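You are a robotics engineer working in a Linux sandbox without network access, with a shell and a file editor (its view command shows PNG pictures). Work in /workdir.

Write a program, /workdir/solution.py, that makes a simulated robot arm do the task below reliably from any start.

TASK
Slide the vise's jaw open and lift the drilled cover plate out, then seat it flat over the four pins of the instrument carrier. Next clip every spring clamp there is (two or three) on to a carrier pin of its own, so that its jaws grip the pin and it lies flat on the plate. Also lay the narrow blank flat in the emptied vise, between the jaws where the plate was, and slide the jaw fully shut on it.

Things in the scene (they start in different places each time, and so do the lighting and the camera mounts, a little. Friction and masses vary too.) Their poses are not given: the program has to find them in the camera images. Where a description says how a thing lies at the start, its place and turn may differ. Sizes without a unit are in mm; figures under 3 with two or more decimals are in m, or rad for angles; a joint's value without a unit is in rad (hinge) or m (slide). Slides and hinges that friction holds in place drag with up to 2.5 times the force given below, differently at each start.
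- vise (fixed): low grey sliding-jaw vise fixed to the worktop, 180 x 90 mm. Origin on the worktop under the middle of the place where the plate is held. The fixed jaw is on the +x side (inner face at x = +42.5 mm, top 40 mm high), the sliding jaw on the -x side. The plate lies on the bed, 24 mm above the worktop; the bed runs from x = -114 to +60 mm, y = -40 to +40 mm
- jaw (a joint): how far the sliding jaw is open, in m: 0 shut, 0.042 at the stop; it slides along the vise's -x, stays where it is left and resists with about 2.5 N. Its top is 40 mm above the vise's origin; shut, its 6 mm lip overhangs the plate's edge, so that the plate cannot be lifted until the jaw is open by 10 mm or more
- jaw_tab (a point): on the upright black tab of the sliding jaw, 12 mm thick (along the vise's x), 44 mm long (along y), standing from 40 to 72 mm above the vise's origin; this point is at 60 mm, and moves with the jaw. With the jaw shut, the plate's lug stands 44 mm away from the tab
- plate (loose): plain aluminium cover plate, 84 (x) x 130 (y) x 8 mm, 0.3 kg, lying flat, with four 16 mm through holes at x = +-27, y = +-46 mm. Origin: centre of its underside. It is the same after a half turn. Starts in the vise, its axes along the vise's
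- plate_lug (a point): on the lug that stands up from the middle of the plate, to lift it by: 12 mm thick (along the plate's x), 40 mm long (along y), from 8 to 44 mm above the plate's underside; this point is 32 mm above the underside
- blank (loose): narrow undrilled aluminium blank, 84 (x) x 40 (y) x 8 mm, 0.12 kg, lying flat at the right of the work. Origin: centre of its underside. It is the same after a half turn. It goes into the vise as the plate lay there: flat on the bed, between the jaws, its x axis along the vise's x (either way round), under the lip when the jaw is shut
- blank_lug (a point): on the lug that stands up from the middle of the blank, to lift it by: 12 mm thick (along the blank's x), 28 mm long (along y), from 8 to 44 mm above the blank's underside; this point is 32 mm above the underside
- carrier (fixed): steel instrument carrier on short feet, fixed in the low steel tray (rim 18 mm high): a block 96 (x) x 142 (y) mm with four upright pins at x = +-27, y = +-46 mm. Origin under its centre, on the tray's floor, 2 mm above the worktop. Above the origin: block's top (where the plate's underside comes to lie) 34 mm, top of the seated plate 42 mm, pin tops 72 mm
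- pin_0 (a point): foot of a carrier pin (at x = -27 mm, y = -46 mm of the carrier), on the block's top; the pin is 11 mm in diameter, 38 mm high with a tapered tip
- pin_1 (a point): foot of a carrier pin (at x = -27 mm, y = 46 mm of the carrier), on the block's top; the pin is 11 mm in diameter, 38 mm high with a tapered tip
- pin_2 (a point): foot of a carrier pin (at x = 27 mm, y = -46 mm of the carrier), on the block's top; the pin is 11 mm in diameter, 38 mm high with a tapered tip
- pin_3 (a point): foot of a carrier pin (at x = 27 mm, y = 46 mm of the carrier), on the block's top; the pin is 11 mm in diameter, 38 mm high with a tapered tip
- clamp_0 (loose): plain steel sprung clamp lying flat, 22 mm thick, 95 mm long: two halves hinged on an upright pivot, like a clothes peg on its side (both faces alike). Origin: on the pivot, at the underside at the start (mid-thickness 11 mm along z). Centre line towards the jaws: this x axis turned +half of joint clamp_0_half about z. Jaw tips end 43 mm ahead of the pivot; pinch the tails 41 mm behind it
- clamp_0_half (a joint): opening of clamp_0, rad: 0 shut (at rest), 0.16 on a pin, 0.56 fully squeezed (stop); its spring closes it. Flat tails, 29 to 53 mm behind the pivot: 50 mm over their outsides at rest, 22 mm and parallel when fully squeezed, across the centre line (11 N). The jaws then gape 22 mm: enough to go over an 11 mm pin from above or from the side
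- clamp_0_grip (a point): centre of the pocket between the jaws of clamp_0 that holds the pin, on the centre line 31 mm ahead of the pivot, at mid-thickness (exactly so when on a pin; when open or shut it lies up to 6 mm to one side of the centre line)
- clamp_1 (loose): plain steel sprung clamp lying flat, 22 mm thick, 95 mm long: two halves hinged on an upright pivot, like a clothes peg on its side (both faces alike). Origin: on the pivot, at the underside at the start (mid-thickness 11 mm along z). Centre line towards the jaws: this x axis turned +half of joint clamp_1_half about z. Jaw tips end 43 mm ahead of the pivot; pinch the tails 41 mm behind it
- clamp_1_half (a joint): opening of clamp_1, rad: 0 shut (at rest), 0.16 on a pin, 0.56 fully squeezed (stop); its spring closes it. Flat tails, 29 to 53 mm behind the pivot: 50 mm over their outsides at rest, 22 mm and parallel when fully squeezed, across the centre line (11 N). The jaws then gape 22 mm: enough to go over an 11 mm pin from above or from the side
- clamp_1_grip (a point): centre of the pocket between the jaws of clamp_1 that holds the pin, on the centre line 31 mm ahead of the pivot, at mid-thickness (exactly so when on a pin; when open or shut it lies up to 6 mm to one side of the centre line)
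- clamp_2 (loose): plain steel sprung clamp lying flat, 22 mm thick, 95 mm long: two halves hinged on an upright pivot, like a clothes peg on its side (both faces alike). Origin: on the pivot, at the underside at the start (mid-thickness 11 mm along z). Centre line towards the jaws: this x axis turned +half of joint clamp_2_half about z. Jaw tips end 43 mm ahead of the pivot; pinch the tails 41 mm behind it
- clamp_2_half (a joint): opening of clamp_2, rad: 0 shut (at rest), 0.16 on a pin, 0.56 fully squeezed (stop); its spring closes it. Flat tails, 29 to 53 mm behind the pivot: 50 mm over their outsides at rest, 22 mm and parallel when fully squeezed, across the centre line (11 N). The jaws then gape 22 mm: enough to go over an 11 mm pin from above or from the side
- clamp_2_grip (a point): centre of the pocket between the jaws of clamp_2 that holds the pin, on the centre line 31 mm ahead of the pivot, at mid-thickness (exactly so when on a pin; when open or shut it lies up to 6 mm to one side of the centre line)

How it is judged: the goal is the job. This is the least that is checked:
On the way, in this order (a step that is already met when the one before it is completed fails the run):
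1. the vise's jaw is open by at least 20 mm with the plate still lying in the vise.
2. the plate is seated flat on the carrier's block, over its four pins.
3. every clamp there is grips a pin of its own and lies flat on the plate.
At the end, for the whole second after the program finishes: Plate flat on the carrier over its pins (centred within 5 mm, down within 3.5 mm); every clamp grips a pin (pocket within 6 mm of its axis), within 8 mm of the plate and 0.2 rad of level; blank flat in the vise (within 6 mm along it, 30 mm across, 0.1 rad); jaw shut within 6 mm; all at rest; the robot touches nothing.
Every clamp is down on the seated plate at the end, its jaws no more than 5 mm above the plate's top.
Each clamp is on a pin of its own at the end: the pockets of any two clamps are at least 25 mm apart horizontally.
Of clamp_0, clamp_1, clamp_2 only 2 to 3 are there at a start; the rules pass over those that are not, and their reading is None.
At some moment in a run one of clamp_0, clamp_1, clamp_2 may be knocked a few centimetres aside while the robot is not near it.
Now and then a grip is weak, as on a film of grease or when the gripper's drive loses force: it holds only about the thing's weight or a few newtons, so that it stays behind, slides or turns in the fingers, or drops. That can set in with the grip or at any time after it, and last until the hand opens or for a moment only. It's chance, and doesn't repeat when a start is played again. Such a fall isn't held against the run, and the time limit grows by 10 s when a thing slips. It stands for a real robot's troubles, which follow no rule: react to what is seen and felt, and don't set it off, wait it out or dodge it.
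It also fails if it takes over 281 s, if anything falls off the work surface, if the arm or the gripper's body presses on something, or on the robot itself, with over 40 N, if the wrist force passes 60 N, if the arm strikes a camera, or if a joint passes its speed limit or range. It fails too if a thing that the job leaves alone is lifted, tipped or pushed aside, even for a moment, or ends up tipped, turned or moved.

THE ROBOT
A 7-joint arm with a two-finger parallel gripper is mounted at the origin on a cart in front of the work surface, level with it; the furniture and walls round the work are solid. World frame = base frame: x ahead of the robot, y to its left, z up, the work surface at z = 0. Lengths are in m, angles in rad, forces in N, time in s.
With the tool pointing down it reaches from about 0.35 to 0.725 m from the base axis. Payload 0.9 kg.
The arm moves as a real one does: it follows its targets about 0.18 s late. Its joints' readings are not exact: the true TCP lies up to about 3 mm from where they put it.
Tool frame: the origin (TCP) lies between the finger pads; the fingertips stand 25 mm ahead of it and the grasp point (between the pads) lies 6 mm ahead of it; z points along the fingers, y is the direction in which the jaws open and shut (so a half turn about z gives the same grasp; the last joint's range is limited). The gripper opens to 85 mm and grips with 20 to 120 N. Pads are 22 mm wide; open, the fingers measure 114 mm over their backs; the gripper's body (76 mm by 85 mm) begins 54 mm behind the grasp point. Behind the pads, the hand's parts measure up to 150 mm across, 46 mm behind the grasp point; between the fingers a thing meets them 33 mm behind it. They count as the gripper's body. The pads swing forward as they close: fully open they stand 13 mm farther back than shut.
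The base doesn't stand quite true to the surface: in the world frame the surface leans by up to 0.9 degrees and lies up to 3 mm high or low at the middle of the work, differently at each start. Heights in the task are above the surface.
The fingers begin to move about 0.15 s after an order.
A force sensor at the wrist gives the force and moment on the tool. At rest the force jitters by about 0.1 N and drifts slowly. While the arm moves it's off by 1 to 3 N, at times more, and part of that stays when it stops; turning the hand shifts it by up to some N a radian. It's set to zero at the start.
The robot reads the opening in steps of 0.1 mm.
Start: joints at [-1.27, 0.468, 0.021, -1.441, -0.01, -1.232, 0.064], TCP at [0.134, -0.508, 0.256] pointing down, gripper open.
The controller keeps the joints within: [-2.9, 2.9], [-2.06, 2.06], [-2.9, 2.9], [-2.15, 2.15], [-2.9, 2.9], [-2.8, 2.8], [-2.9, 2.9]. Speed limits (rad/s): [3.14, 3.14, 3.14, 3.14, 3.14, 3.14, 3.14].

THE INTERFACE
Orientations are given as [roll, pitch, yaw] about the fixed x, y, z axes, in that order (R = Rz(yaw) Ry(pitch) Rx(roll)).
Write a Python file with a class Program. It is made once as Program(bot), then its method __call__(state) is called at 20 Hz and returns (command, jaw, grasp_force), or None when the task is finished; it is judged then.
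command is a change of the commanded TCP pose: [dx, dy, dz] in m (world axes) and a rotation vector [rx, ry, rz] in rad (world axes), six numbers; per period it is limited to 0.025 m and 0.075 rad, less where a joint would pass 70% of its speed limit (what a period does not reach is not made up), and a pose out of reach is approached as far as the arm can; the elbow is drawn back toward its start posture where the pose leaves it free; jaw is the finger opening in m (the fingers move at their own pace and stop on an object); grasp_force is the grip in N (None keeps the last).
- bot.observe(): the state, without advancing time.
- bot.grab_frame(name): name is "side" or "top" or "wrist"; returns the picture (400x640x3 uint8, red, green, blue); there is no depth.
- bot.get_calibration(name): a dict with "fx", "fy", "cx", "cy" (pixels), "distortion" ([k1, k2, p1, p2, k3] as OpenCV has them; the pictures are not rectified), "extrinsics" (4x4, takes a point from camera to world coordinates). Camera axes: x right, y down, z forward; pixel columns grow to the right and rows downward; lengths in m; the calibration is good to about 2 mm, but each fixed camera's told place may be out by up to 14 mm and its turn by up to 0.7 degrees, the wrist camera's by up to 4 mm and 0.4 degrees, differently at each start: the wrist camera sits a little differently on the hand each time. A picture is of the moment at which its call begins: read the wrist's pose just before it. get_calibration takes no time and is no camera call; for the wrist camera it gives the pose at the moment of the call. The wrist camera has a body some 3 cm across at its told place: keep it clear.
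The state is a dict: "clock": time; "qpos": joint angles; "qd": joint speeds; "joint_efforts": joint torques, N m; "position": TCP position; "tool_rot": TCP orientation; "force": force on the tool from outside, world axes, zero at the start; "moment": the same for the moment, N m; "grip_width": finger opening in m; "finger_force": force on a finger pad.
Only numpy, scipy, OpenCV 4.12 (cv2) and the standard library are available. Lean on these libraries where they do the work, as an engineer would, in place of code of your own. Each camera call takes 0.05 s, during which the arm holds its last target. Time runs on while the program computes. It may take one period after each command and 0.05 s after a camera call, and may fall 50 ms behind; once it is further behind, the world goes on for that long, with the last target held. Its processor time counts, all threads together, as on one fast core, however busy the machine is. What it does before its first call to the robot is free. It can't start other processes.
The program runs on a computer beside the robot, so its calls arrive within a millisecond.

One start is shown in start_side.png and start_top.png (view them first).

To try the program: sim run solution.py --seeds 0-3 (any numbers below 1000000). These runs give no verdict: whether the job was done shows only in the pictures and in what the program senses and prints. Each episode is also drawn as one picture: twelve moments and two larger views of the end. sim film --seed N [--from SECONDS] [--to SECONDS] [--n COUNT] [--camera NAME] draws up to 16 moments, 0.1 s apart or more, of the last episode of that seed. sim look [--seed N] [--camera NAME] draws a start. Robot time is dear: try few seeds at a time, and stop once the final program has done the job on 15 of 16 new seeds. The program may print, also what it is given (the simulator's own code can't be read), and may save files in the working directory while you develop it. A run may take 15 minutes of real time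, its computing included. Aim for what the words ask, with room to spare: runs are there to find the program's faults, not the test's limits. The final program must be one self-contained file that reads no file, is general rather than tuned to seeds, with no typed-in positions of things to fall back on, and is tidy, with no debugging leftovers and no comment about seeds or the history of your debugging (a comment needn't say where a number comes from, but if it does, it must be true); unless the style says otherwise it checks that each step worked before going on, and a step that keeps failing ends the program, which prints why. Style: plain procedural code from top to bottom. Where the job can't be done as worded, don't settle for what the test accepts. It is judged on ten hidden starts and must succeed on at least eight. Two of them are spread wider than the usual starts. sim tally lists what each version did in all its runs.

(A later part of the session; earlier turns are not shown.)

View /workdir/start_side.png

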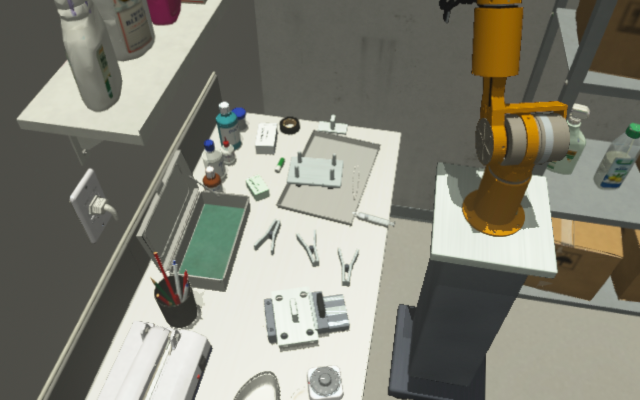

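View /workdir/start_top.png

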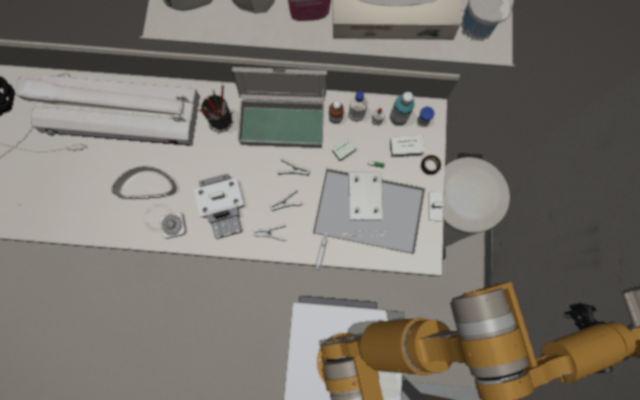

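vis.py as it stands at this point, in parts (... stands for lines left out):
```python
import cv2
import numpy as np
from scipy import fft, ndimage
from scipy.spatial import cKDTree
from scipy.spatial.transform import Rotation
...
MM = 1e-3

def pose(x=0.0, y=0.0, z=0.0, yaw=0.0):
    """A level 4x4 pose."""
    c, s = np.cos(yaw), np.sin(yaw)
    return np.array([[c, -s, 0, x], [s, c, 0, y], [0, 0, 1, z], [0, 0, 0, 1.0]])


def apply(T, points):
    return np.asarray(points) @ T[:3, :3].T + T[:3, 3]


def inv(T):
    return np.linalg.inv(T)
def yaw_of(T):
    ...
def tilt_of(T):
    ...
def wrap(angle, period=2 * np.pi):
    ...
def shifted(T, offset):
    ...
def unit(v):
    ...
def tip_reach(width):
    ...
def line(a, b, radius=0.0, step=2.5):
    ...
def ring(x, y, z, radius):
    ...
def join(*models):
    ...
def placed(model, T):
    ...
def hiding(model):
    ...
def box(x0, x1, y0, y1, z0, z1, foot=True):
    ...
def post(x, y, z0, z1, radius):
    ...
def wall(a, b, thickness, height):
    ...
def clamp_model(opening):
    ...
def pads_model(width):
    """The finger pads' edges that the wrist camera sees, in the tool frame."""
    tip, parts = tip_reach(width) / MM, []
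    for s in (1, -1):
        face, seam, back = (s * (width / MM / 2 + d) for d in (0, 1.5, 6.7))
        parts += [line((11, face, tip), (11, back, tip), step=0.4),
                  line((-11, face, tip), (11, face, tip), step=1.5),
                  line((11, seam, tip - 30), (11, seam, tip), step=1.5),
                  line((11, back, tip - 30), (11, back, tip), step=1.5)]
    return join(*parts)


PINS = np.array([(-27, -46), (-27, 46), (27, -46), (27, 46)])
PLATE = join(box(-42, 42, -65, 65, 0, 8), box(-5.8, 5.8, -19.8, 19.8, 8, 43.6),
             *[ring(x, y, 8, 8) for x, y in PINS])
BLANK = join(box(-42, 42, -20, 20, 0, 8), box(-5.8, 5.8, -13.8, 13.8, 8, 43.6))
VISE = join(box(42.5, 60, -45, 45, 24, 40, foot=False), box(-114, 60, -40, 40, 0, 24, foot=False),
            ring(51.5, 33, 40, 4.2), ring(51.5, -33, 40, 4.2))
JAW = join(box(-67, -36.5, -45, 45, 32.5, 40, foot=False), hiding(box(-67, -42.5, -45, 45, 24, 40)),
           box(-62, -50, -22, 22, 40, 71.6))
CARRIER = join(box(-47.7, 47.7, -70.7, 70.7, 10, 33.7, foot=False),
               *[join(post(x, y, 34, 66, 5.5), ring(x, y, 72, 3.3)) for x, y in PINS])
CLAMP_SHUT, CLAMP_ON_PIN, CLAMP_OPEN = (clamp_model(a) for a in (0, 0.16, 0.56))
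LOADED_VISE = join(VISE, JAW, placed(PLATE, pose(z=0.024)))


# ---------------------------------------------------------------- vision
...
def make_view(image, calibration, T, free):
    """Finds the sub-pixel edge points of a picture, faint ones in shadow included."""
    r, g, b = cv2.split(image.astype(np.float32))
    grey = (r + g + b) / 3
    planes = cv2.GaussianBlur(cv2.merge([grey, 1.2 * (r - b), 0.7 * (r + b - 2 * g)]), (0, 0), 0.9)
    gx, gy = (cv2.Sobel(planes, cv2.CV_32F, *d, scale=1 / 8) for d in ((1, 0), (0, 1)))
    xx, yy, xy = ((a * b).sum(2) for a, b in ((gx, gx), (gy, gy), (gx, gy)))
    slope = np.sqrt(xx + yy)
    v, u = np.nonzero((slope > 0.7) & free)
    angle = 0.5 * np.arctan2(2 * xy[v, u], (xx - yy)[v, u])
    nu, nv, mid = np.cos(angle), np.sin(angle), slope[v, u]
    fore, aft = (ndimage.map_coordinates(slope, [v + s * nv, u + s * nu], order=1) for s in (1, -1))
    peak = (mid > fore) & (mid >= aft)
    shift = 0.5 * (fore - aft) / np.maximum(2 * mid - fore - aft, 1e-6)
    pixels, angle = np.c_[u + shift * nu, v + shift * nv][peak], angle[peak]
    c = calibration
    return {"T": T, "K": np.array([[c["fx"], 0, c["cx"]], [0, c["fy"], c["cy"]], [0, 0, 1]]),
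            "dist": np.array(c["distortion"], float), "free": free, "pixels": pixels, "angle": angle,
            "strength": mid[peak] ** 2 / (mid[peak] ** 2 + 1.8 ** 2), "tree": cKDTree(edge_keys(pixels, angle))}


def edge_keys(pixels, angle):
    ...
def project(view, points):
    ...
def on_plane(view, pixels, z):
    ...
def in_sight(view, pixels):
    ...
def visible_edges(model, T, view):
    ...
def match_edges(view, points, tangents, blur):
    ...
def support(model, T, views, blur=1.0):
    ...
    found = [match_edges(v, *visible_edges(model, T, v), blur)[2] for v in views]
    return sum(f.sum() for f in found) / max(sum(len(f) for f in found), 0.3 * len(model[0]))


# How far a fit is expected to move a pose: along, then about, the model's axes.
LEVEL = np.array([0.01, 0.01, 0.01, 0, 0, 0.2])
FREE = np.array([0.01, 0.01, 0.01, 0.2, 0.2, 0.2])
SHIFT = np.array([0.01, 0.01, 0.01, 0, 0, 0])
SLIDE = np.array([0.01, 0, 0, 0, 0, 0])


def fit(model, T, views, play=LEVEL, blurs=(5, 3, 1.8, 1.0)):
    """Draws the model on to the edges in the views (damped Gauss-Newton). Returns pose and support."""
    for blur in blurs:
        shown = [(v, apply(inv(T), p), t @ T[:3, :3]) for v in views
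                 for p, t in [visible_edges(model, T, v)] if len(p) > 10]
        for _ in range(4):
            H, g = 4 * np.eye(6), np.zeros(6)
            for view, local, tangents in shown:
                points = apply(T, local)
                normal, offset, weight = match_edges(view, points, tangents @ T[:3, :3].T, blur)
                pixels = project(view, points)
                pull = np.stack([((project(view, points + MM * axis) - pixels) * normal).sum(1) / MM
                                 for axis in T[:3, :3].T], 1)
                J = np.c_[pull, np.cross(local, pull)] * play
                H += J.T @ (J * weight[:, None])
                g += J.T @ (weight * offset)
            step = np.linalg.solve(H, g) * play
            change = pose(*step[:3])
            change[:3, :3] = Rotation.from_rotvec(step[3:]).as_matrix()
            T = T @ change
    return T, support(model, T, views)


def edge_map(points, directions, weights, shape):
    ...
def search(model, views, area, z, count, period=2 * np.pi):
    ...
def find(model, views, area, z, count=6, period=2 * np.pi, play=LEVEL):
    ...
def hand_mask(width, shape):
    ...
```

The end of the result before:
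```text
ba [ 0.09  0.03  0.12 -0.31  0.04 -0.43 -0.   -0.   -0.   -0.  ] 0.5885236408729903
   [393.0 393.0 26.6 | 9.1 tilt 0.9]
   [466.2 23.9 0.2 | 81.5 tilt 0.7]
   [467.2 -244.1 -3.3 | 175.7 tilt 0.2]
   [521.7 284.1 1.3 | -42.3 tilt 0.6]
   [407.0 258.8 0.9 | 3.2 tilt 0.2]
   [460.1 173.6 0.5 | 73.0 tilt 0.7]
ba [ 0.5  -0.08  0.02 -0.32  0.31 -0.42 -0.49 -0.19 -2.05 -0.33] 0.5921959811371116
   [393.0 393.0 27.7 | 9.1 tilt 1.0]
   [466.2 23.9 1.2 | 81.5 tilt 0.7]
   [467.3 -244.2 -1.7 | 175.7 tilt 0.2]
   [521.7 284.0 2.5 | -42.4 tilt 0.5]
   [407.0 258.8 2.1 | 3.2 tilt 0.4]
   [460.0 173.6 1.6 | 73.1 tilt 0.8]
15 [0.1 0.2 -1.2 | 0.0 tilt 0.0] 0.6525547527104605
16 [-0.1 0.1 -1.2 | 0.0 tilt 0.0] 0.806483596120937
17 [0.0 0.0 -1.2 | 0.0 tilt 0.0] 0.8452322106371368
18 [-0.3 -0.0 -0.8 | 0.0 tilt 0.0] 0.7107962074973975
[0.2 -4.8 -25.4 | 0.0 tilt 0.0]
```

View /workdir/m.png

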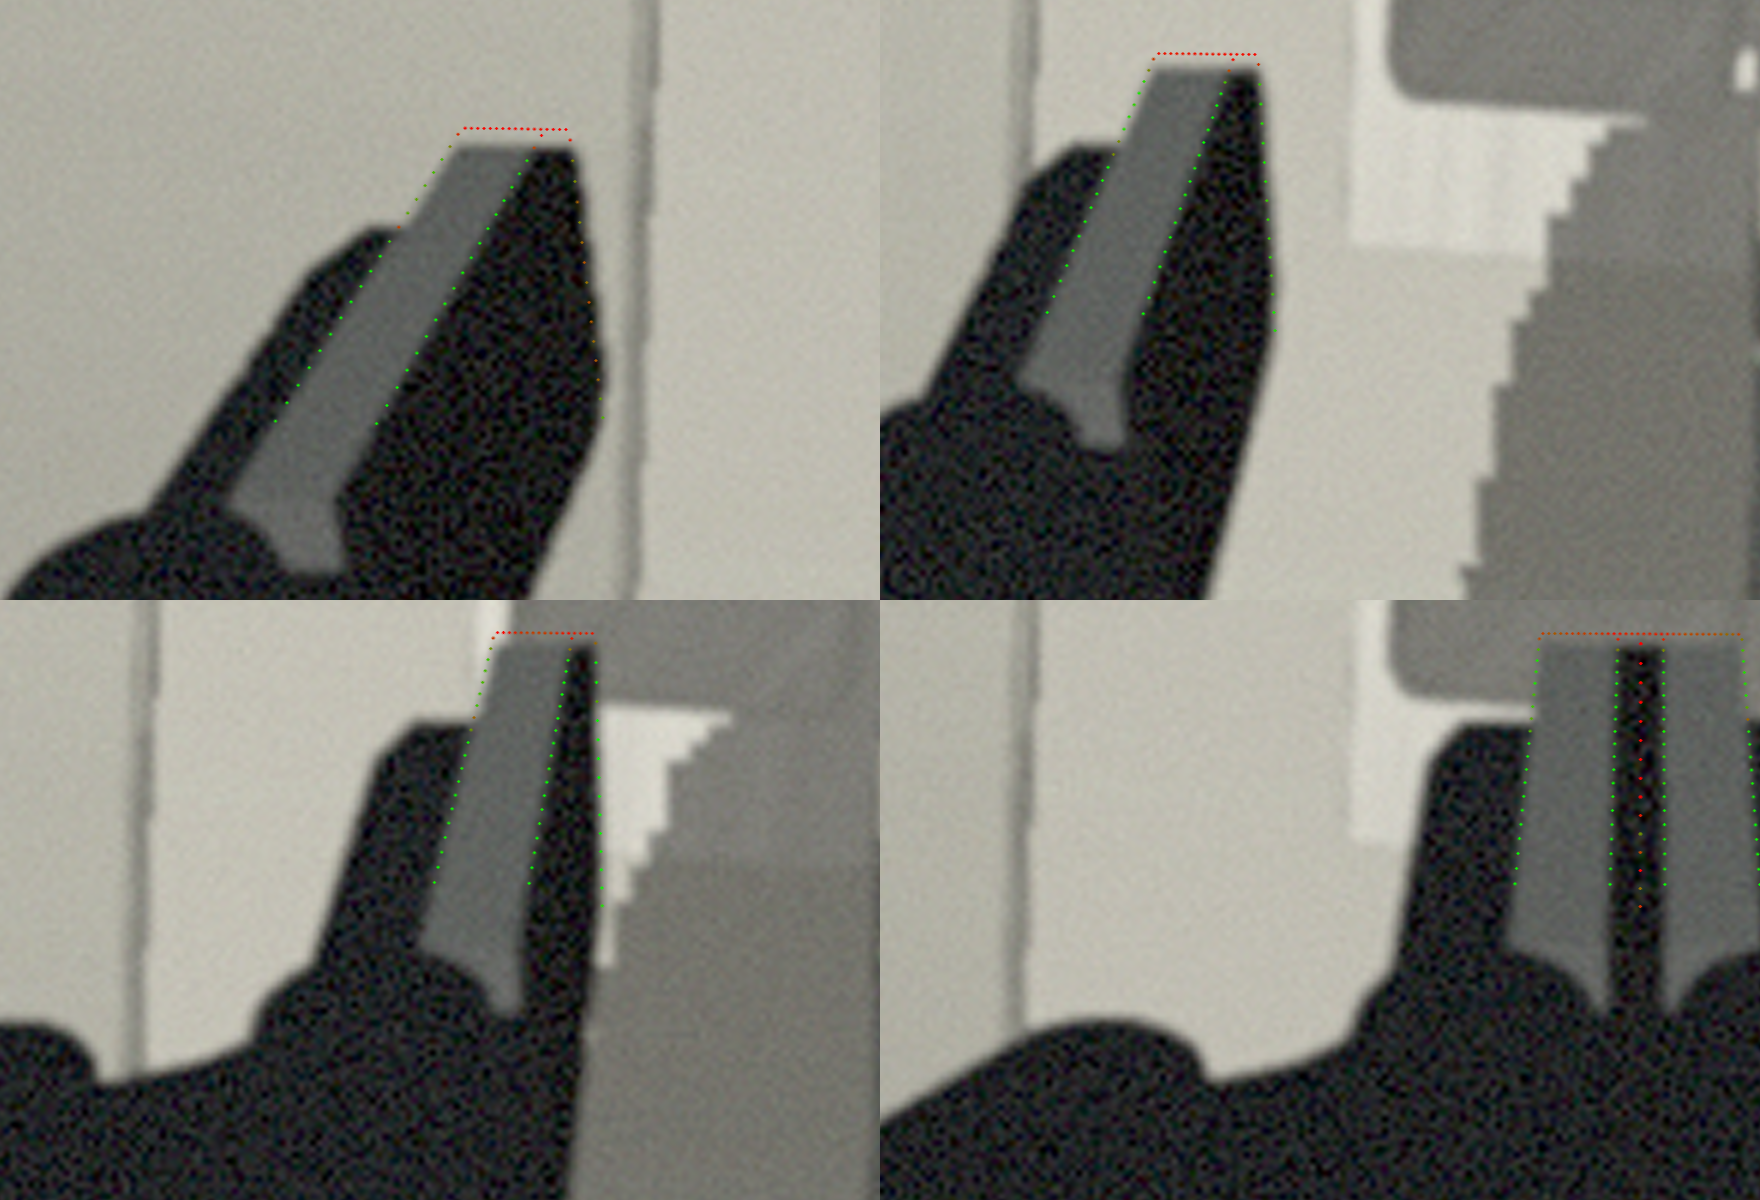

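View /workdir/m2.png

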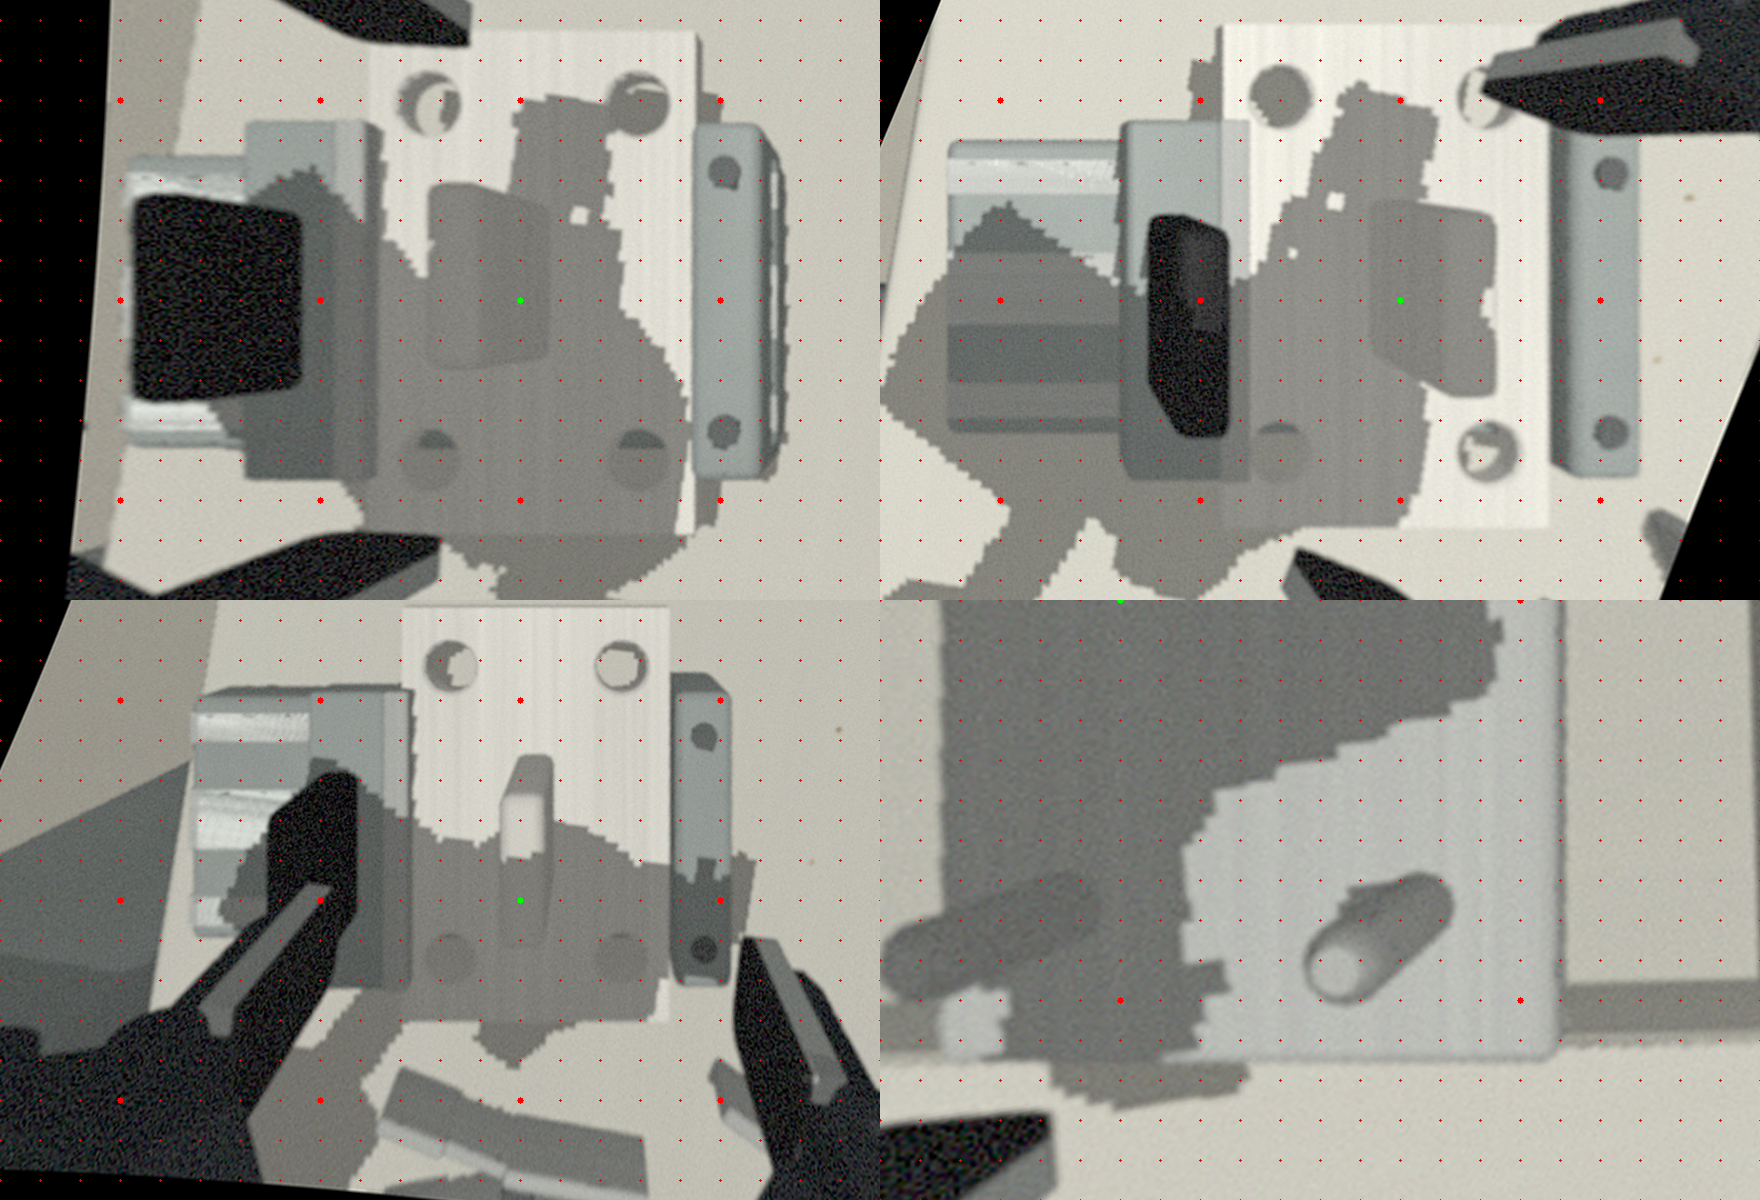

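```bash
cd /workdir; python3 - <<'E'
s=open('vis.py').read()
s=s.replace('''in the tool frame."""
    tip, parts = tip_reach(width) / MM, []''','''in the hand frame."""
    tip, parts = 1 - tip_reach(width) / MM, []''').replace('tip - 30','tip + 30')
s=s.replace('ring(51.5, 33, 40, 4.2), ring(51.5, -33, 40, 4.2)','ring(52, 32.5, 40, 4.2), ring(52, -32.5, 40, 4.2)')
s=s.replace('box(-67,','box(-68.5,').replace('box(-62, -50, -22, 22, 40, 71.6)','box(-63, -51.5, -21.7, 21.7, 40, 71.5)')
s=s.replace('1.8 ** 2','1.1 ** 2').replace('slope > 0.7','slope > 0.6')
s=s.replace('post(x, y, 34, 66, 5.5)','post(x, y, 34, 68, 5.5)')
head='''"""Moves the cover plate from the vise to the carrier, clamps it, and shuts the blank in the vise.

Things are found by fitting edge models to wrist camera pictures. Every step is checked by
sight or touch and tried again if it failed. Routines that take robot time are generators
that yield one command per period. Poses are 4x4 matrices; the "hand" frame is the tool
frame turned over, so that its z is up and its x points to the wrist camera's side.
"""
'''
open('solution.py','w').write(head+s+'''

# ---------------------------------------------------------------- arm and camera

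PERIOD = 0.05
TURN_OVER = np.diag([1.0, -1.0, -1.0, 1.0])
TRAVEL_HEIGHT = 0.135    # of the TCP: the fingers clear the vise, the pins and the lugs
WRIST_RANGE = 2.75       # how far the hand may turn from pointing away from the base

robot = {}               # the interface, the latest state and the standing orders


def hand():
    """The measured pose of the hand."""
    T = pose(*robot["state"]["position"])
    T[:3, :3] = Rotation.from_euler("xyz", robot["state"]["tool_rot"]).as_matrix()
    return T @ TURN_OVER


def force():
    return np.array(robot["state"]["force"])


def wrist_turn(T):
    return wrap(yaw_of(T) - np.arctan2(T[1, 3], T[0, 3]))


def load_lost():
    """Whether the fingers have left the opening at which they hold their load."""
    return robot["load"] is not None and abs(robot["state"]["grip_width"] - robot["load"]) > 6 * MM


def step(target):
    """One period: moves the commanded pose to target."""
    last = robot["target"]
    turn = Rotation.from_matrix(target[:3, :3] @ last[:3, :3].T).as_rotvec()
    robot["target"] = target
    yield np.r_[target[:3, 3] - last[:3, 3], turn], robot["jaw"], robot["grip"]


def wait(periods):
    for _ in range(periods):
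        yield from step(robot["target"])


def settle():
    yield from wait(5)
    for _ in range(10):
        if np.abs(robot["state"]["qd"]).max() < 0.015:
            break
        yield from wait(1)


def path_to(goal, speed, eased):
    """One pose per period along the straight line to goal, turning the way that the wrist can."""
    ends = []
    for T in (robot["target"], goal):
        yaw = np.arctan2(T[1, 3], T[0, 3]) + wrist_turn(T)
        ends.append(np.r_[T[:3, 3], yaw, Rotation.from_matrix((pose(yaw=-yaw) @ T)[:3, :3]).as_rotvec()])
    change = ends[1] - ends[0]
    length, turn = np.linalg.norm(change[:3]), np.linalg.norm(change[3:])
    duration = max(length / speed, turn / 1.35)
    if eased:
        duration = max(1.5 * duration, np.sqrt(5 * length), np.sqrt(turn))
    shares = np.linspace(0, 1, int(duration / PERIOD) + 2)[1:]
    for share in shares ** 2 * (3 - 2 * shares) if eased else shares:
        at = ends[0] + share * change
        T = pose(*at[:4])
        T[:3, :3] = T[:3, :3] @ Rotation.from_rotvec(at[4:]).as_matrix()
        yield T


def move(goal, stop=True):
    """Moves through free space. Halts where the load is lost, so that it can be looked for there."""
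    for _ in range(2):
        for target in path_to(goal, 0.35, eased=True):
            if load_lost():
                return
            yield from step(target)
        if not stop:
            return
        yield from settle()
        error = inv(goal) @ hand()
        if np.linalg.norm(error[:3, 3]) < 4 * MM and Rotation.from_matrix(error[:3, :3]).magnitude() < 0.015:
            return
        robot["target"] = hand()    # the controller cut the motion short and won't make it up


def travel(goal, height=TRAVEL_HEIGHT):
    """Goes up to the given height, across, and down to goal."""
    here = robot["target"]
    if here[2, 3] < height - MM:
        yield from move(shifted(here, (0, 0, height - here[2, 3])), stop=False)
    if goal[2, 3] < height - MM:
        yield from move(shifted(goal, (0, 0, height - goal[2, 3])), stop=False)
    yield from move(goal)


def feel_towards(goal, limit, speed):
    """Creeps to goal, giving way to sideways forces. Stops and returns True on meeting the limit force."""
    ahead = unit(goal[:3, 3] - robot["target"][:3, 3])
    rest, give = force(), np.zeros(3)
    for target in list(path_to(goal, speed, eased=False)) + [goal] * 5:
        push = force() - rest
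        side = push - ahead * (push @ ahead)
        if -push @ ahead > limit or np.linalg.norm(push) > 30:
            lead = (robot["target"][:3, 3] - hand()[:3, 3]) @ ahead
            yield from step(shifted(robot["target"], -lead * ahead))
            yield from wait(4)
            return True
        give += unit(side) * np.clip(np.linalg.norm(side) - 4, 0, 10) * 0.025 * MM
        yield from step(shifted(target, give))
    return False


def set_fingers(width, speed=0.1):
    """Opens or shuts the fingers until they rest; the hand gives way if they push on something fixed."""
    rest, start = force(), robot["state"]["grip_width"]
    orders = list(np.linspace(start, width, int(abs(width - start) / speed / PERIOD) + 2)[1:])
    widths = []
    for robot["jaw"] in orders + [width] * 25:
        push = force() - rest
        yield from step(shifted(robot["target"], unit(push) * np.clip(np.linalg.norm(push) - 8, 0, 25) * 0.025 * MM))
        widths.append(robot["state"]["grip_width"])
        if len(widths) > len(orders) + 4 and np.ptp(widths[-4:]) < 0.25 * MM:
            break


def grasp(load_width, grip, speed=0.06):
    """Shuts the fingers; True if they stop on something of the given width."""
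    robot["grip"] = grip
    yield from set_fingers(0.0, speed)
    robot["load"] = load_width
    return not load_lost()


def let_go(width):
    """Opens the fingers and draws them straight back."""
    robot["load"] = None
    yield from set_fingers(width, 0.06)
    yield from move(robot["target"] @ pose(z=0.045), stop=False)


def photograph():
    """Three wrist pictures averaged against noise, and the hand's pose for the middle one."""
    pictures, poses = [], []
    for _ in range(3):
        robot["state"] = robot["bot"].observe()
        poses.append(hand())
        pictures.append(robot["bot"].grab_frame("wrist"))
    return np.mean(pictures, axis=0, dtype=np.float32), poses[1]


def wrist_view(picture, hand_pose):
    free = hand_mask(robot["state"]["grip_width"], picture.shape[:2])
    return make_view(picture, robot["lens"], hand_pose @ robot["mount"], free)


def look():
    return wrist_view(*photograph())


def calibrate_mount(pictures):
    """Corrects the wrist camera's told mounting by where it sees the finger pads."""
    picture = np.mean(pictures, axis=0)
    view = make_view(picture, robot["lens"], robot["mount"], np.ones(picture.shape[:2], bool))
    pads, grid = pads_model(robot["state"]["grip_width"]), np.arange(-6, 6.1, 1.5) * MM
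    starts = [pose(x, y, z) for x in grid for y in grid for z in (-3 * MM, 0, 3 * MM)]
    T, score = best_fit(pads, starts, [view], MOUNT)
    if score < 0.5:
        raise RuntimeError("the wrist camera can't make out the finger pads")
    robot["mount"] = inv(T) @ robot["mount"]


# ---------------------------------------------------------------- finding things

BENCH = (0.28, 0.68, -0.34, 0.56)    # the part of the work surface that is searched
SEEN = 0.45                          # the least support that counts as seeing a thing


def photograph_bench():
    """Overlapping pictures of the whole bench, starting from the nearer end."""
    robot["jaw"] = 0.07
    stations = [pose(0.52 if i % 2 else 0.44, y, 0.22) for i, y in enumerate(np.linspace(-0.22, 0.40, 7))]
    shots = []
    for station in stations if hand()[1, 3] < 0.1 else stations[::-1]:
        yield from travel(station)
        shots.append(photograph())
    return shots


def look_at(T, yaw=None, height=0.12):
    """Two views of a place from either side, with the hand's shadow falling differently in each."""
    robot["jaw"] = 0.07
    centre = pose(*T[:2, 3], max(T[2, 3] + height, TRAVEL_HEIGHT), yaw_of(hand()) if yaw is None else yaw)
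    views = []
    for side in (-0.3, 0.3):
        station = centre @ pose(-0.025, side * height)
        radius, turn = np.linalg.norm(station[:2, 3]), wrist_turn(centre)
        station[:2, 3] *= np.clip(radius, 0.38, 0.68) / radius
        yield from travel(station @ pose(yaw=np.clip(turn, -2.6, 2.6) - turn))
        views.append(look())
    return views


def fit_lying(model, T, views):
    """Fits a loose thing as lying level, or as tipped if that fits clearly better."""
    level = fit(model, pose(*T[:3, 3], yaw_of(T)), views)
    tipped = fit(model, T, views, FREE)
    return tipped if tilt_of(tipped[0]) > 0.05 and tipped[1] > level[1] + 0.04 else level


def apart(T, others):
    return all(np.linalg.norm(T[:2, 3] - other[:2, 3]) > 0.02 for other in others)


def around(T, reach):
    return T[0, 3] - reach, T[0, 3] + reach, T[1, 3] - reach, T[1, 3] + reach


def find_fallen(model, views, area, others):
    """The best (pose, support) for a thing that may lie tipped, or on top of something."""
    rough = [T for z in (0, 0.015, 0.03, 0.045, 0.07) for T in search(model, views, area, z, 4 + len(others))
             if apart(T, others)]
    tips = [(0, 0, 0)] + [(a * np.cos(b), a * np.sin(b), 0) for a in (0.2, 0.45) for b in np.arange(8) * np.pi / 4]
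    T, _ = best_fit(model, [T @ turned(tip) for T in rough for tip in tips], views, FREE, tries=12)
    return fit_lying(model, T, views)


def locate(model, guess, others=(), yaw=None):
    """Looks for a loose thing at guess, then round it, then all over the bench; None if it isn't seen.

    Things of the same kind at the poses in others are passed over.
    """
    views = yield from look_at(guess, yaw)
    starts = [guess] + search(model, views, around(guess, 0.07), guess[2, 3], 4)
    fits = [f for f in (fit_lying(model, T, views) for T in starts) if apart(f[0], others)]
    T, score = max(fits, key=lambda f: f[1], default=(guess, 0))
    if score > SEEN:
        return T
    for area in (around(guess, 0.14), BENCH):
        if area == BENCH:
            views = [wrist_view(*shot) for shot in (yield from photograph_bench())]
        else:
            views = yield from look_at(pose(*guess[:2, 3]), height=0.24)
        T, _ = find_fallen(model, views, area, others)
        views = yield from look_at(T)
        T, score = max(fit_lying(model, T, views), find_fallen(model, views, around(T, 0.04), others),
                       key=lambda f: f[1])
        if score > SEEN and apart(T, others):
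            return T
    return None


def find_on_bench(name, model, views, z, period):
    T, score = find(model, views, BENCH, z, 8, period)[0]
    if score < 0.3:
        raise RuntimeError(f"can't find the {name}")
    return T


def find_clamps(views, others):
    """The shut clamps on the bench, other than those at the given poses."""
    clamps = []
    for T, score in find(CLAMP_SHUT, views, BENCH, 0, 14):
        if score > 0.42 and apart(T, clamps + others):
            clamps.append(T)
    return clamps[:3 - len(others)]


def measure(name, model, guess, views):
    """The exact pose of a fixed thing from close views."""
    grid = (-5 * MM, 0, 5 * MM)
    T, score = best_fit(model, [guess @ pose(x, y) for x in grid for y in grid], views, LEVEL)
    if score < 0.35:
        raise RuntimeError(f"can't make out the {name} from close by")
    return T


# ---------------------------------------------------------------- picking and placing

TRIES = 5
LUG_WIDTH, LUG_OPENING = 0.012, 0.034
LUG_GRIP = pose(z=0.037, yaw=np.pi / 2)    # the hand on the plate or blank: fingertips 4 mm above its top
HALF_TURN = pose(yaw=np.pi)


def easier(*hand_poses):
    return min(hand_poses, key=lambda T: abs(wrist_turn(T)))


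def either_way(hand_pose):
    return easier(hand_pose, hand_pose @ HALF_TURN)


def reach_for(grip_pose, opening):
    """Brings the open fingers down to grip_pose; False if something stops them well short of it."""
    robot["jaw"] = opening
    yield from travel(grip_pose @ pose(z=0.04))
    yield from feel_towards(grip_pose, 7, 0.035)
    return np.linalg.norm(hand()[:3, 3] - grip_pose[:3, 3]) < 7 * MM


def see_in_hand(model, held):
    """The load's pose in the hand, which was held but may have slid or swung; None if it's gone."""
    if load_lost():
        return None
    view, load, here = look(), placed(model, held), hand()
    if len(visible_edges(load, here, view)[0]) < 0.1 * len(load[0]):
        return held
    T, score = best_fit(load, [here @ pose(x * MM) for x in range(-6, 7, 2)], [view], LEVEL, tries=2)
    starts = [here @ pose(x * MM, 0, z * MM) @ turned((0, swing, 0))
              for x in (-4, 0, 4) for z in (0, -7, -14) for swing in np.linspace(-0.6, 0.6, 13)]
    slipped, slipped_score = best_fit(load, starts, [view], SWING)
    if slipped_score > score + 0.05:
        T, score = slipped, slipped_score
    return inv(here) @ T @ held if score > 0.3 else None


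def lower_on_to(target, held, clearance):
    """Feels the load down from the clearance above target; True if it comes to rest at that height."""
    goal = target @ inv(held)
    yield from move(shifted(goal, (0, 0, clearance)))
    if not load_lost():
        yield from feel_towards(shifted(goal, (0, 0, -5 * MM)), 7, 0.02)
    return hand()[2, 3] - goal[2, 3] < 4 * MM


def deliver(model, source, held, target, clearance, carry_height):
    """Carries the gripped load from source and sets it down on target, or else back on source.

    Returns where the load should be now.
    """
    height = max(carry_height, source[2, 3] + 0.04) - held[2, 3]
    yield from move(robot["target"] @ pose(z=0.04))
    seen = see_in_hand(model, held)
    if seen is None and load_lost():
        return source
    if seen is not None:
        height += held[2, 3] - seen[2, 3] + 0.07 * tilt_of(seen)
        yield from travel(shifted(target @ inv(seen), (0, 0, clearance + 6 * MM)), height)
        for x, y in ((0, 0), (0, 0), (3, 0), (-3, 0), (0, 3), (0, -3)):
            seen = see_in_hand(model, held)
            if seen is None:
                break
            if (yield from lower_on_to(target @ pose(x * MM, y * MM), seen, clearance)):
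                return target
            yield from move(shifted(target @ inv(seen), (0, 0, clearance)))
        yield from travel(shifted(source @ inv(held), (0, 0, 0.06)), height + 0.04)
    if load_lost():
        below = hand() @ held
        return pose(*below[:2, 3], 0, yaw_of(below)) if apart(below, [target]) else target
    yield from feel_towards(source @ inv(held), 10, 0.025)
    return source


def lies_on(T, target, play):
    """Whether a thing that's the same after a half turn lies flat on target, within the play along x and y."""
    error = inv(target) @ T
    return (all(np.abs(error[:3, 3]) < (*play, 3 * MM)) and tilt_of(error) < 0.05
            and abs(wrap(yaw_of(error), np.pi)) < 0.07)


def transfer(name, model, T, target, play, clearance, carry_height):
    """Moves the plate or the blank, by its lug, until it's seen to lie on target. Returns its pose."""
    for _ in range(TRIES):
        grip_pose = either_way(T @ LUG_GRIP)
        if (yield from reach_for(grip_pose, LUG_OPENING)) and (yield from grasp(LUG_WIDTH, 80)):
            held = inv(grip_pose) @ T
            goal = easier(target @ inv(held), target @ HALF_TURN @ inv(held)) @ held
            T = yield from deliver(model, T, held, goal, clearance, carry_height)
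        yield from let_go(LUG_OPENING)
        T = yield from locate(model, T)
        if T is None:
            raise RuntimeError(f"lost sight of the {name}")
        if lies_on(T, target, play):
            return T
        print(f"The {name} is not in its place; trying again.")
    raise RuntimeError(f"the {name} would not go into its place")


# ---------------------------------------------------------------- the vise

JAW_OPEN = 0.034
BED = pose(z=0.024)


def tab_grip(vise, opening):
    """The hand on the jaw's tab: fingertips 6 mm above the jaw."""
    return either_way(vise @ pose(-0.0575 - opening, 0, 0.071, np.pi / 2))


def jaw_opening(vise, views):
    T, score = best_fit(JAW, [vise @ pose(-x * MM) for x in range(0, 43, 2)], views, SLIDE)
    if score < 0.25:
        raise RuntimeError("can't make out the vise's jaw")
    return -(inv(vise) @ T)[0, 3]


def slide_jaw(vise, opening, wanted):
    """Slides the jaw by its tab until it's seen at the wanted opening. Returns the views that show it."""
    overtravel, tolerance = (0, 6 * MM) if wanted else (2 * MM, 2 * MM)
    for _ in range(TRIES):
        if (yield from reach_for(tab_grip(vise, opening), LUG_OPENING)) and (yield from grasp(LUG_WIDTH, 40)):
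            stroke = vise[:3, 0] * (opening - wanted + overtravel)
            yield from feel_towards(shifted(robot["target"], stroke), 16, 0.02)
        yield from let_go(LUG_OPENING)
        views = yield from look_at(vise @ pose(-0.03, 0, 0.024))
        opening = jaw_opening(vise, views)
        if abs(opening - wanted) < tolerance:
            return views
        print(f"The jaw stands at {opening / MM:.0f} mm; trying again.")
    raise RuntimeError("the vise's jaw would not " + ("open" if wanted else "shut"))


# ---------------------------------------------------------------- the clamps

POCKET = 0.031                        # ahead of the pivot
TAIL_GRIP = pose(-0.039, 0, 0.029)    # the hand on a shut clamp: fingertips 4 mm above its underside
SQUEEZE_SHIFT = pose(0.003)           # the clamp is pushed forward as its tails swing together
TAIL_WIDTH, TAIL_OPENING, RELEASE_OPENING = 0.022, 0.061, 0.051


def outline(model, T):
    return apply(T, model[0][:, :3])[:, :2]


def fingers_outline(T, opening):
    """Points that cover what the fingers sweep as they work the tails of a clamp at T."""
    across = np.linspace(TAIL_WIDTH / 2, opening / 2 + 0.0145, 8)
    points = [(x, s * y, 0) for x in np.linspace(-0.016, 0.013, 7) for y in across for s in (1, -1)]
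    return apply(T @ TAIL_GRIP, points)[:, :2]


def gap(points, obstacles):
    return cKDTree(np.vstack(obstacles)).query(points)[0].min()


def pin_places(carrier):
    return apply(carrier, np.c_[PINS * MM, np.zeros(4)])[:, :2]


def choose_berth(carrier, clipped):
    """A clamp pose on a free pin, with room for the fingers and as much of the clamp on the plate as can be."""
    pins = pin_places(carrier)
    fixed = [outline(box(-8, 8, -22, 22, 0, 1), carrier)] + [outline(CLAMP_ON_PIN, T) for T in clipped]
    berths = []
    for i, pin in enumerate(pins):
        if not apart(pose(*pin), [T @ pose(POCKET) for T in clipped]):
            continue
        obstacles = fixed + [outline(ring(0, 0, 0, 5.5), pose(*p)) for p in np.delete(pins, i, 0)]
        for yaw in np.radians(np.arange(0, 360, 5)):
            T = pose(*pin, carrier[2, 3] + 0.042, yaw) @ pose(-POCKET)
            turn = abs(wrist_turn(T @ TAIL_GRIP))
            room = gap(np.vstack([fingers_outline(T, RELEASE_OPENING), outline(CLAMP_ON_PIN, T)[::3]]), obstacles)
            overhang = (np.abs((inv(carrier) @ T)[:2, 3]) - (0.042, 0.065)).max()
            if room > 6 * MM and turn < WRIST_RANGE - 0.2:
                berths.append((overhang + 2 * MM * turn, T))
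    return [T for _, T in sorted(berths, key=lambda b: b[0])]


def grips_pin(T, carrier):
    pocket = (T @ pose(POCKET))[:3, 3]
    return (np.linalg.norm(pin_places(carrier) - pocket[:2], axis=1).min() < 4 * MM
            and abs(pocket[2] - carrier[2, 3] - 0.042) < 3.5 * MM and tilt_of(T) < 0.1)


def clip_on(T, carrier, clipped, loose, carry_height):
    """Takes the clamp at T to a free pin, until it's seen to grip it. Returns its pose."""
    model = CLAMP_SHUT
    for attempt in range(TRIES):
        grip = pose((0, 0, 4, -4, 8)[attempt] * MM) @ TAIL_GRIP
        if abs(wrist_turn(T @ grip)) > WRIST_RANGE:
            grip = grip @ HALF_TURN
        berths = [b for b in choose_berth(carrier, clipped) if abs(wrist_turn(b @ grip)) < WRIST_RANGE]
        if not berths:
            raise RuntimeError("no free pin has room for a clamp")
        if (yield from reach_for(T @ grip, TAIL_OPENING)) and (yield from grasp(TAIL_WIDTH, 50)):
            T = yield from deliver(CLAMP_OPEN, T, inv(grip) @ SQUEEZE_SHIFT, berths[0], 0.036, carry_height)
        at_pin = not apart(T @ pose(POCKET), [pose(*p) for p in pin_places(carrier)])
        yield from let_go(RELEASE_OPENING if at_pin else TAIL_OPENING)
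        if at_pin:
            views = yield from look_at(T, height=0.1)
            seen, score = fit_lying(CLAMP_ON_PIN, best_fit(
                CLAMP_ON_PIN, [T @ pose(POCKET, 0, z * MM, yaw) @ pose(x * MM - POCKET)
                               for x in (-3, 0, 4, 8, 14) for z in (0, 5, 12) for yaw in (-0.1, 0, 0.1)],
                views, FREE)[0], views)
            if score > SEEN and grips_pin(seen, carrier):
                return seen
        T = seen if at_pin and score > SEEN else (yield from locate(model, T, clipped + loose))
        if T is None:
            raise RuntimeError("lost sight of a clamp")
        print("The clamp is not on its pin; trying again.")
    raise RuntimeError("a clamp would not go on to its pin")


def clip_all(loose, clipped, carrier, vise, carry_height):
    """Clips on the loose clamps, the one with most room round its tails first, and adds them to clipped."""
    while loose:
        room = [gap(fingers_outline(T, TAIL_OPENING),
                    [outline(VISE, vise)] + [outline(CLAMP_SHUT, other) for other in loose if other is not T])
                for T in loose]
        guess = loose.pop(int(np.argmax(room)))
        T = yield from locate(CLAMP_SHUT, guess, clipped + loose, yaw_of(guess))
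        if T is not None:
            clipped.append((yield from clip_on(T, carrier, clipped, loose, carry_height)))


# ---------------------------------------------------------------- the job

def job():
    # Find everything, and measure the carrier with the hand turned as it will be with the plate.
    shots = yield from photograph_bench()
    calibrate_mount([picture for picture, _ in shots])
    views = [wrist_view(*shot) for shot in shots]
    vise = find_on_bench("vise", LOADED_VISE, views, 0, 2 * np.pi)
    carrier = find_on_bench("carrier", CARRIER, views, 0.002, np.pi)
    blank = find_on_bench("blank", BLANK, views, 0, np.pi)
    loose = find_clamps(views, [])
    views = yield from look_at(carrier @ pose(z=0.034), yaw_of(either_way(carrier @ LUG_GRIP)))
    carrier = measure("carrier", CARRIER, carrier, views)
    carry_height = max(carrier[2, 3], vise[2, 3]) + 0.092

    # Open the vise.
    views = yield from look_at(vise @ pose(-0.02, 0, 0.024), yaw_of(tab_grip(vise, 0)))
    plate = measure("plate", join(PLATE, hiding(placed(join(VISE, JAW), inv(BED)))), vise @ BED, views)
    vise = measure("vise", join(VISE, JAW, hiding(placed(PLATE, BED))), vise, views)
    vise[2, 3] = plate[2, 3] - BED[2, 3]
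    views = yield from slide_jaw(vise, jaw_opening(vise, views), JAW_OPEN)

    # Seat the plate over the pins.
    plate = measure("plate", PLATE, plate, views)
    yield from transfer("plate", PLATE, plate, carrier @ pose(z=0.034), (4 * MM, 4 * MM), 0.044, carry_height)

    # Clip on the clamps; with fewer than three, look the bench over for one that was missed.
    clipped = []
    yield from clip_all(loose, clipped, carrier, vise, carry_height)
    if len(clipped) < 3:
        views = [wrist_view(*shot) for shot in (yield from photograph_bench())]
        yield from clip_all(find_clamps(views, clipped), clipped, carrier, vise, carry_height)
    if len(clipped) < 2:
        raise RuntimeError("found fewer than two clamps")

    # Lay the blank a little clear of the fixed jaw, and shut the vise on it.
    blank = yield from locate(BLANK, blank, yaw=yaw_of(either_way(blank @ LUG_GRIP)))
    if blank is None:
        raise RuntimeError("lost sight of the blank")
    blank = yield from transfer("blank", BLANK, blank, vise @ BED @ pose(-4 * MM), (8 * MM, 15 * MM), 0.024, carry_height)
    views = yield from look_at(vise @ pose(-0.03, 0, 0.024))
    views = yield from slide_jaw(vise, jaw_opening(vise, views), 0)
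    if not lies_on(measure("blank", BLANK, blank, views), vise @ BED, (4 * MM, 20 * MM)):
        raise RuntimeError("the blank shifted as the jaw shut")


def run():
    try:
        yield from job()
        print("The job is done.")
    except RuntimeError as reason:
        print(f"Stopped: {reason}.")


class Program:
    def __init__(self, bot):
        robot.update(bot=bot, state=bot.observe(), lens=bot.get_calibration("wrist"), jaw=0.085, grip=40, load=None)
        robot.update(target=hand(), mount=inv(hand()) @ np.array(robot["lens"]["extrinsics"]))
        self.commands = run()

    def __call__(self, state):
        robot["state"] = state
        return next(self.commands, None)
''')
s=open('solution.py').read()
s=s.replace('''def apply(T, points)''','''def turned(rotation_vector):
    T = np.eye(4)
    T[:3, :3] = Rotation.from_rotvec(rotation_vector).as_matrix()
    return T


def apply(T, points)''')
s=s.replace('''            step = np.linalg.solve(H, g) * play
            change = pose(*step[:3])
            change[:3, :3] = Rotation.from_rotvec(step[3:]).as_matrix()
            T = T @ change
    return T, support(model, T, views)
''','''            change = np.linalg.solve(H, g) * play
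            T = T @ pose(*change[:3]) @ turned(change[3:])
    return T, support(model, T, views)


def best_fit(model, starts, views, play, tries=3):
    """Fits from the most promising of the starting poses. Returns the best pose and its support."""
    starts = sorted(starts, key=lambda T: -support(model, T, views, blur=3))[:tries]
    return max((fit(model, T, views, play, (3, 3, 1.8, 1.0)) for T in starts), key=lambda f: f[1])
''')
s=s.replace('''        T = pose(*at[:4])
        T[:3, :3] = T[:3, :3] @ Rotation.from_rotvec(at[4:]).as_matrix()
        yield T''','''        yield pose(*at[:4]) @ turned(at[4:])''')
s=s.replace('SHIFT = np.array([0.01, 0.01, 0.01, 0, 0, 0])\n','SWING = np.array([0.01, 0.01, 0.01, 0, 0.2, 0.2])\nMOUNT = np.array([0.01, 0.01, 0.01, 0.002, 0, 0.005])\n')
open('solution.py','w').write(s)
E
cat > hook.py <<'E'

import pickle,sys
np.set_printoptions(precision=1,suppress=True,linewidth=200)
_L={'n':0,'tr':[]}
def ps(T): return 'None' if T is None else '[%.1f %.1f %.1f | %.1f t%.1f]'%(*(T[:3,3]*1e3),np.degrees(yaw_of(T)),np.degrees(tilt_of(T)))
def _dump(o):
    if 'f' not in _L:
        n='d/r%d.pkl'%(robot['lens']['fx']*1e4%1e5);print('LOG',n);_L['f']=open(n,'wb')
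    pickle.dump(o,_L['f']);_L['f'].flush()
def _p(*a): print('%.1f'%robot['state']['clock'],*a)
_mv=make_view
def make_view(im,c,T,free):
    v=_mv(im,c,T,free);v['id']=_L['n'];_L['n']+=1
    _dump(('view',dict(id=v['id'],img=(im*3).round().astype(np.uint16),cal=c,T=T,w=robot['state']['grip_width'],t=robot['state']['clock'],hand=hand())));return v
_st=step
def step(t):
    s=robot['state'];_dump(('st',np.r_[s['clock'],s['position']*1e3,t[:3,3]*1e3,s['force'],s['grip_width']*1e3,s['finger_force'],robot['jaw']*1e3,s['qpos']]))
    yield from _st(t)
_sc={}
_fit=fit
def fit(m,T,v,*a,**k):
    r=_fit(m,T,v,*a,**k);_sc[r[0].tobytes()]=(round(float(r[1]),2),[x['id'] for x in v][:2]);return r
def _f(x):
    if isinstance(x,np.ndarray) and x.shape==(4,4): return ps(x)+str(_sc.get(x.tobytes(),''))
    if isinstance(x,(list,tuple)): return ' '.join(_f(y) for y in x)
    if isinstance(x,float): return '%.4f'%x
    return str(x)[:20]
def _w(n,gen=False,ex=lambda a:''):
    o=globals()[n]
    def f(*a,**k):
        r=o(*a,**k);_p(n,a[0] if isinstance(a[0],str) else '',_f(r),ex(a));return r
    def g(*a,**k):
        r=yield from o(*a,**k);_p(n,_f(r),ex(a));return r
    globals()[n]=g if gen else f
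_bf=best_fit;_bs=[]
def best_fit(*a,**k):
    r=_bf(*a,**k);_bs.append(r);return r
for n in 'find_on_bench find_clamps measure jaw_opening find_fallen'.split():_w(n)
_w('calibrate_mount',ex=lambda a:_f(_bs[-1][0]))
_w('see_in_hand',ex=lambda a:'%.2f/%.2f t%.1f v%d'%(_bs[-2][1],_bs[-1][1],np.degrees(tilt_of(_bs[-1][0])),_L['n']-1))
_w('lies_on',ex=lambda a:ps(inv(a[1])@a[0]))
_w('grips_pin',ex=lambda a:(_f(a[0]),min((apply(inv(a[0]),[*p,a[1][2,3]+.042])*1e3-[31,0,0] for p in pin_places(a[1])),key=np.linalg.norm)))
_w('locate',True)
_w('grasp',True,lambda a:'w%.1f f%.0f'%(robot['state']['grip_width']*1e3,robot['state']['finger_force']))
_w('lower_on_to',True,lambda a:(hand()@a[1]-a[0])[:3,3]*1e3)
_rf=reach_for
def reach_for(*a):
    r=yield from _rf(*a)
    if not r:_p('REACH BLOCKED',ps(inv(a[0])@hand()))
    return r
E
cat > go.sh <<'E'
cat solution.py hook.py $2 > dev.py; sim run dev.py --seeds $1 2>&1 | tee last.log
E
cat > a2.py <<'E'
from solution import *
import pickle,time
d=pickle.load(open('d/e0.pkl','rb'))
def ray(v,u):
    c=v['cal'];K=np.array([[c['fx'],0,c['cx']],[0,c['fy'],c['cy']],[0,0,1]]);E=c['extrinsics']
    return E[:3,3],unit(E[:3,:3]@np.r_[cv2.undistortPoints(np.array([[u]],float),K,c['distortion']).ravel(),1])
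for a,b in(((146,35),(20,122)),((212,85),(156,254)),((407,97),(224,105))):
    (p,r),(q,s)=ray(d[0],a),ray(d[1],b);t=np.linalg.lstsq(np.c_[r,-s],q-p,rcond=None)[0];print(p+r*t[0])
for yaw in (1.3,1.57,1.8):
  c=pose(.47,0,0,yaw);cl=[]
  for i in range(3):
    t=time.time();b=choose_berth(c,cl);cl.append(b[0]);e=inv(c)@b[0];print(len(b),e[:2,3].round(3),np.degrees(yaw_of(e)).round(),wrist_turn(b[0]).round(2),time.time()-t)
E
python3 a2.py
```

```text
[0.69180376 0.45253621 0.53038487]
[0.73616219 0.40257296 0.19875965]
[ 0.72964862 -0.1281424   0.12602767]
129 [0.001 0.064] -34.0 0.65 0.10912084579467773
51 [ 0.002 -0.064] 36.0 1.95 0.10686945915222168
2 [-0.056 -0.057] 21.0 1.79 0.08045148849487305
128 [0.002 0.064] -35.0 0.96 0.09441542625427246
50 [-0.002 -0.064] 145.0 -2.18 0.08172154426574707
2 [-0.056  0.057] -20.0 1.36 0.08071732521057129
128 [0.001 0.063] -33.0 1.25 0.09893512725830078
50 [-0.001 -0.063] 147.0 -1.94 0.09928631782531738
Traceback (most recent call last):
  File "/workdir/a2.py", line 12, in <module>
    t=time.time();b=choose_berth(c,cl);cl.append(b[0]);e=inv(c)@b[0];print(len(b),e[:2,3].round(3),np.degrees(yaw_of(e)).round(),wrist_turn(b[0]).round(2),time.time()-t)
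                                                 ~^^^
IndexError: list index out of range
```

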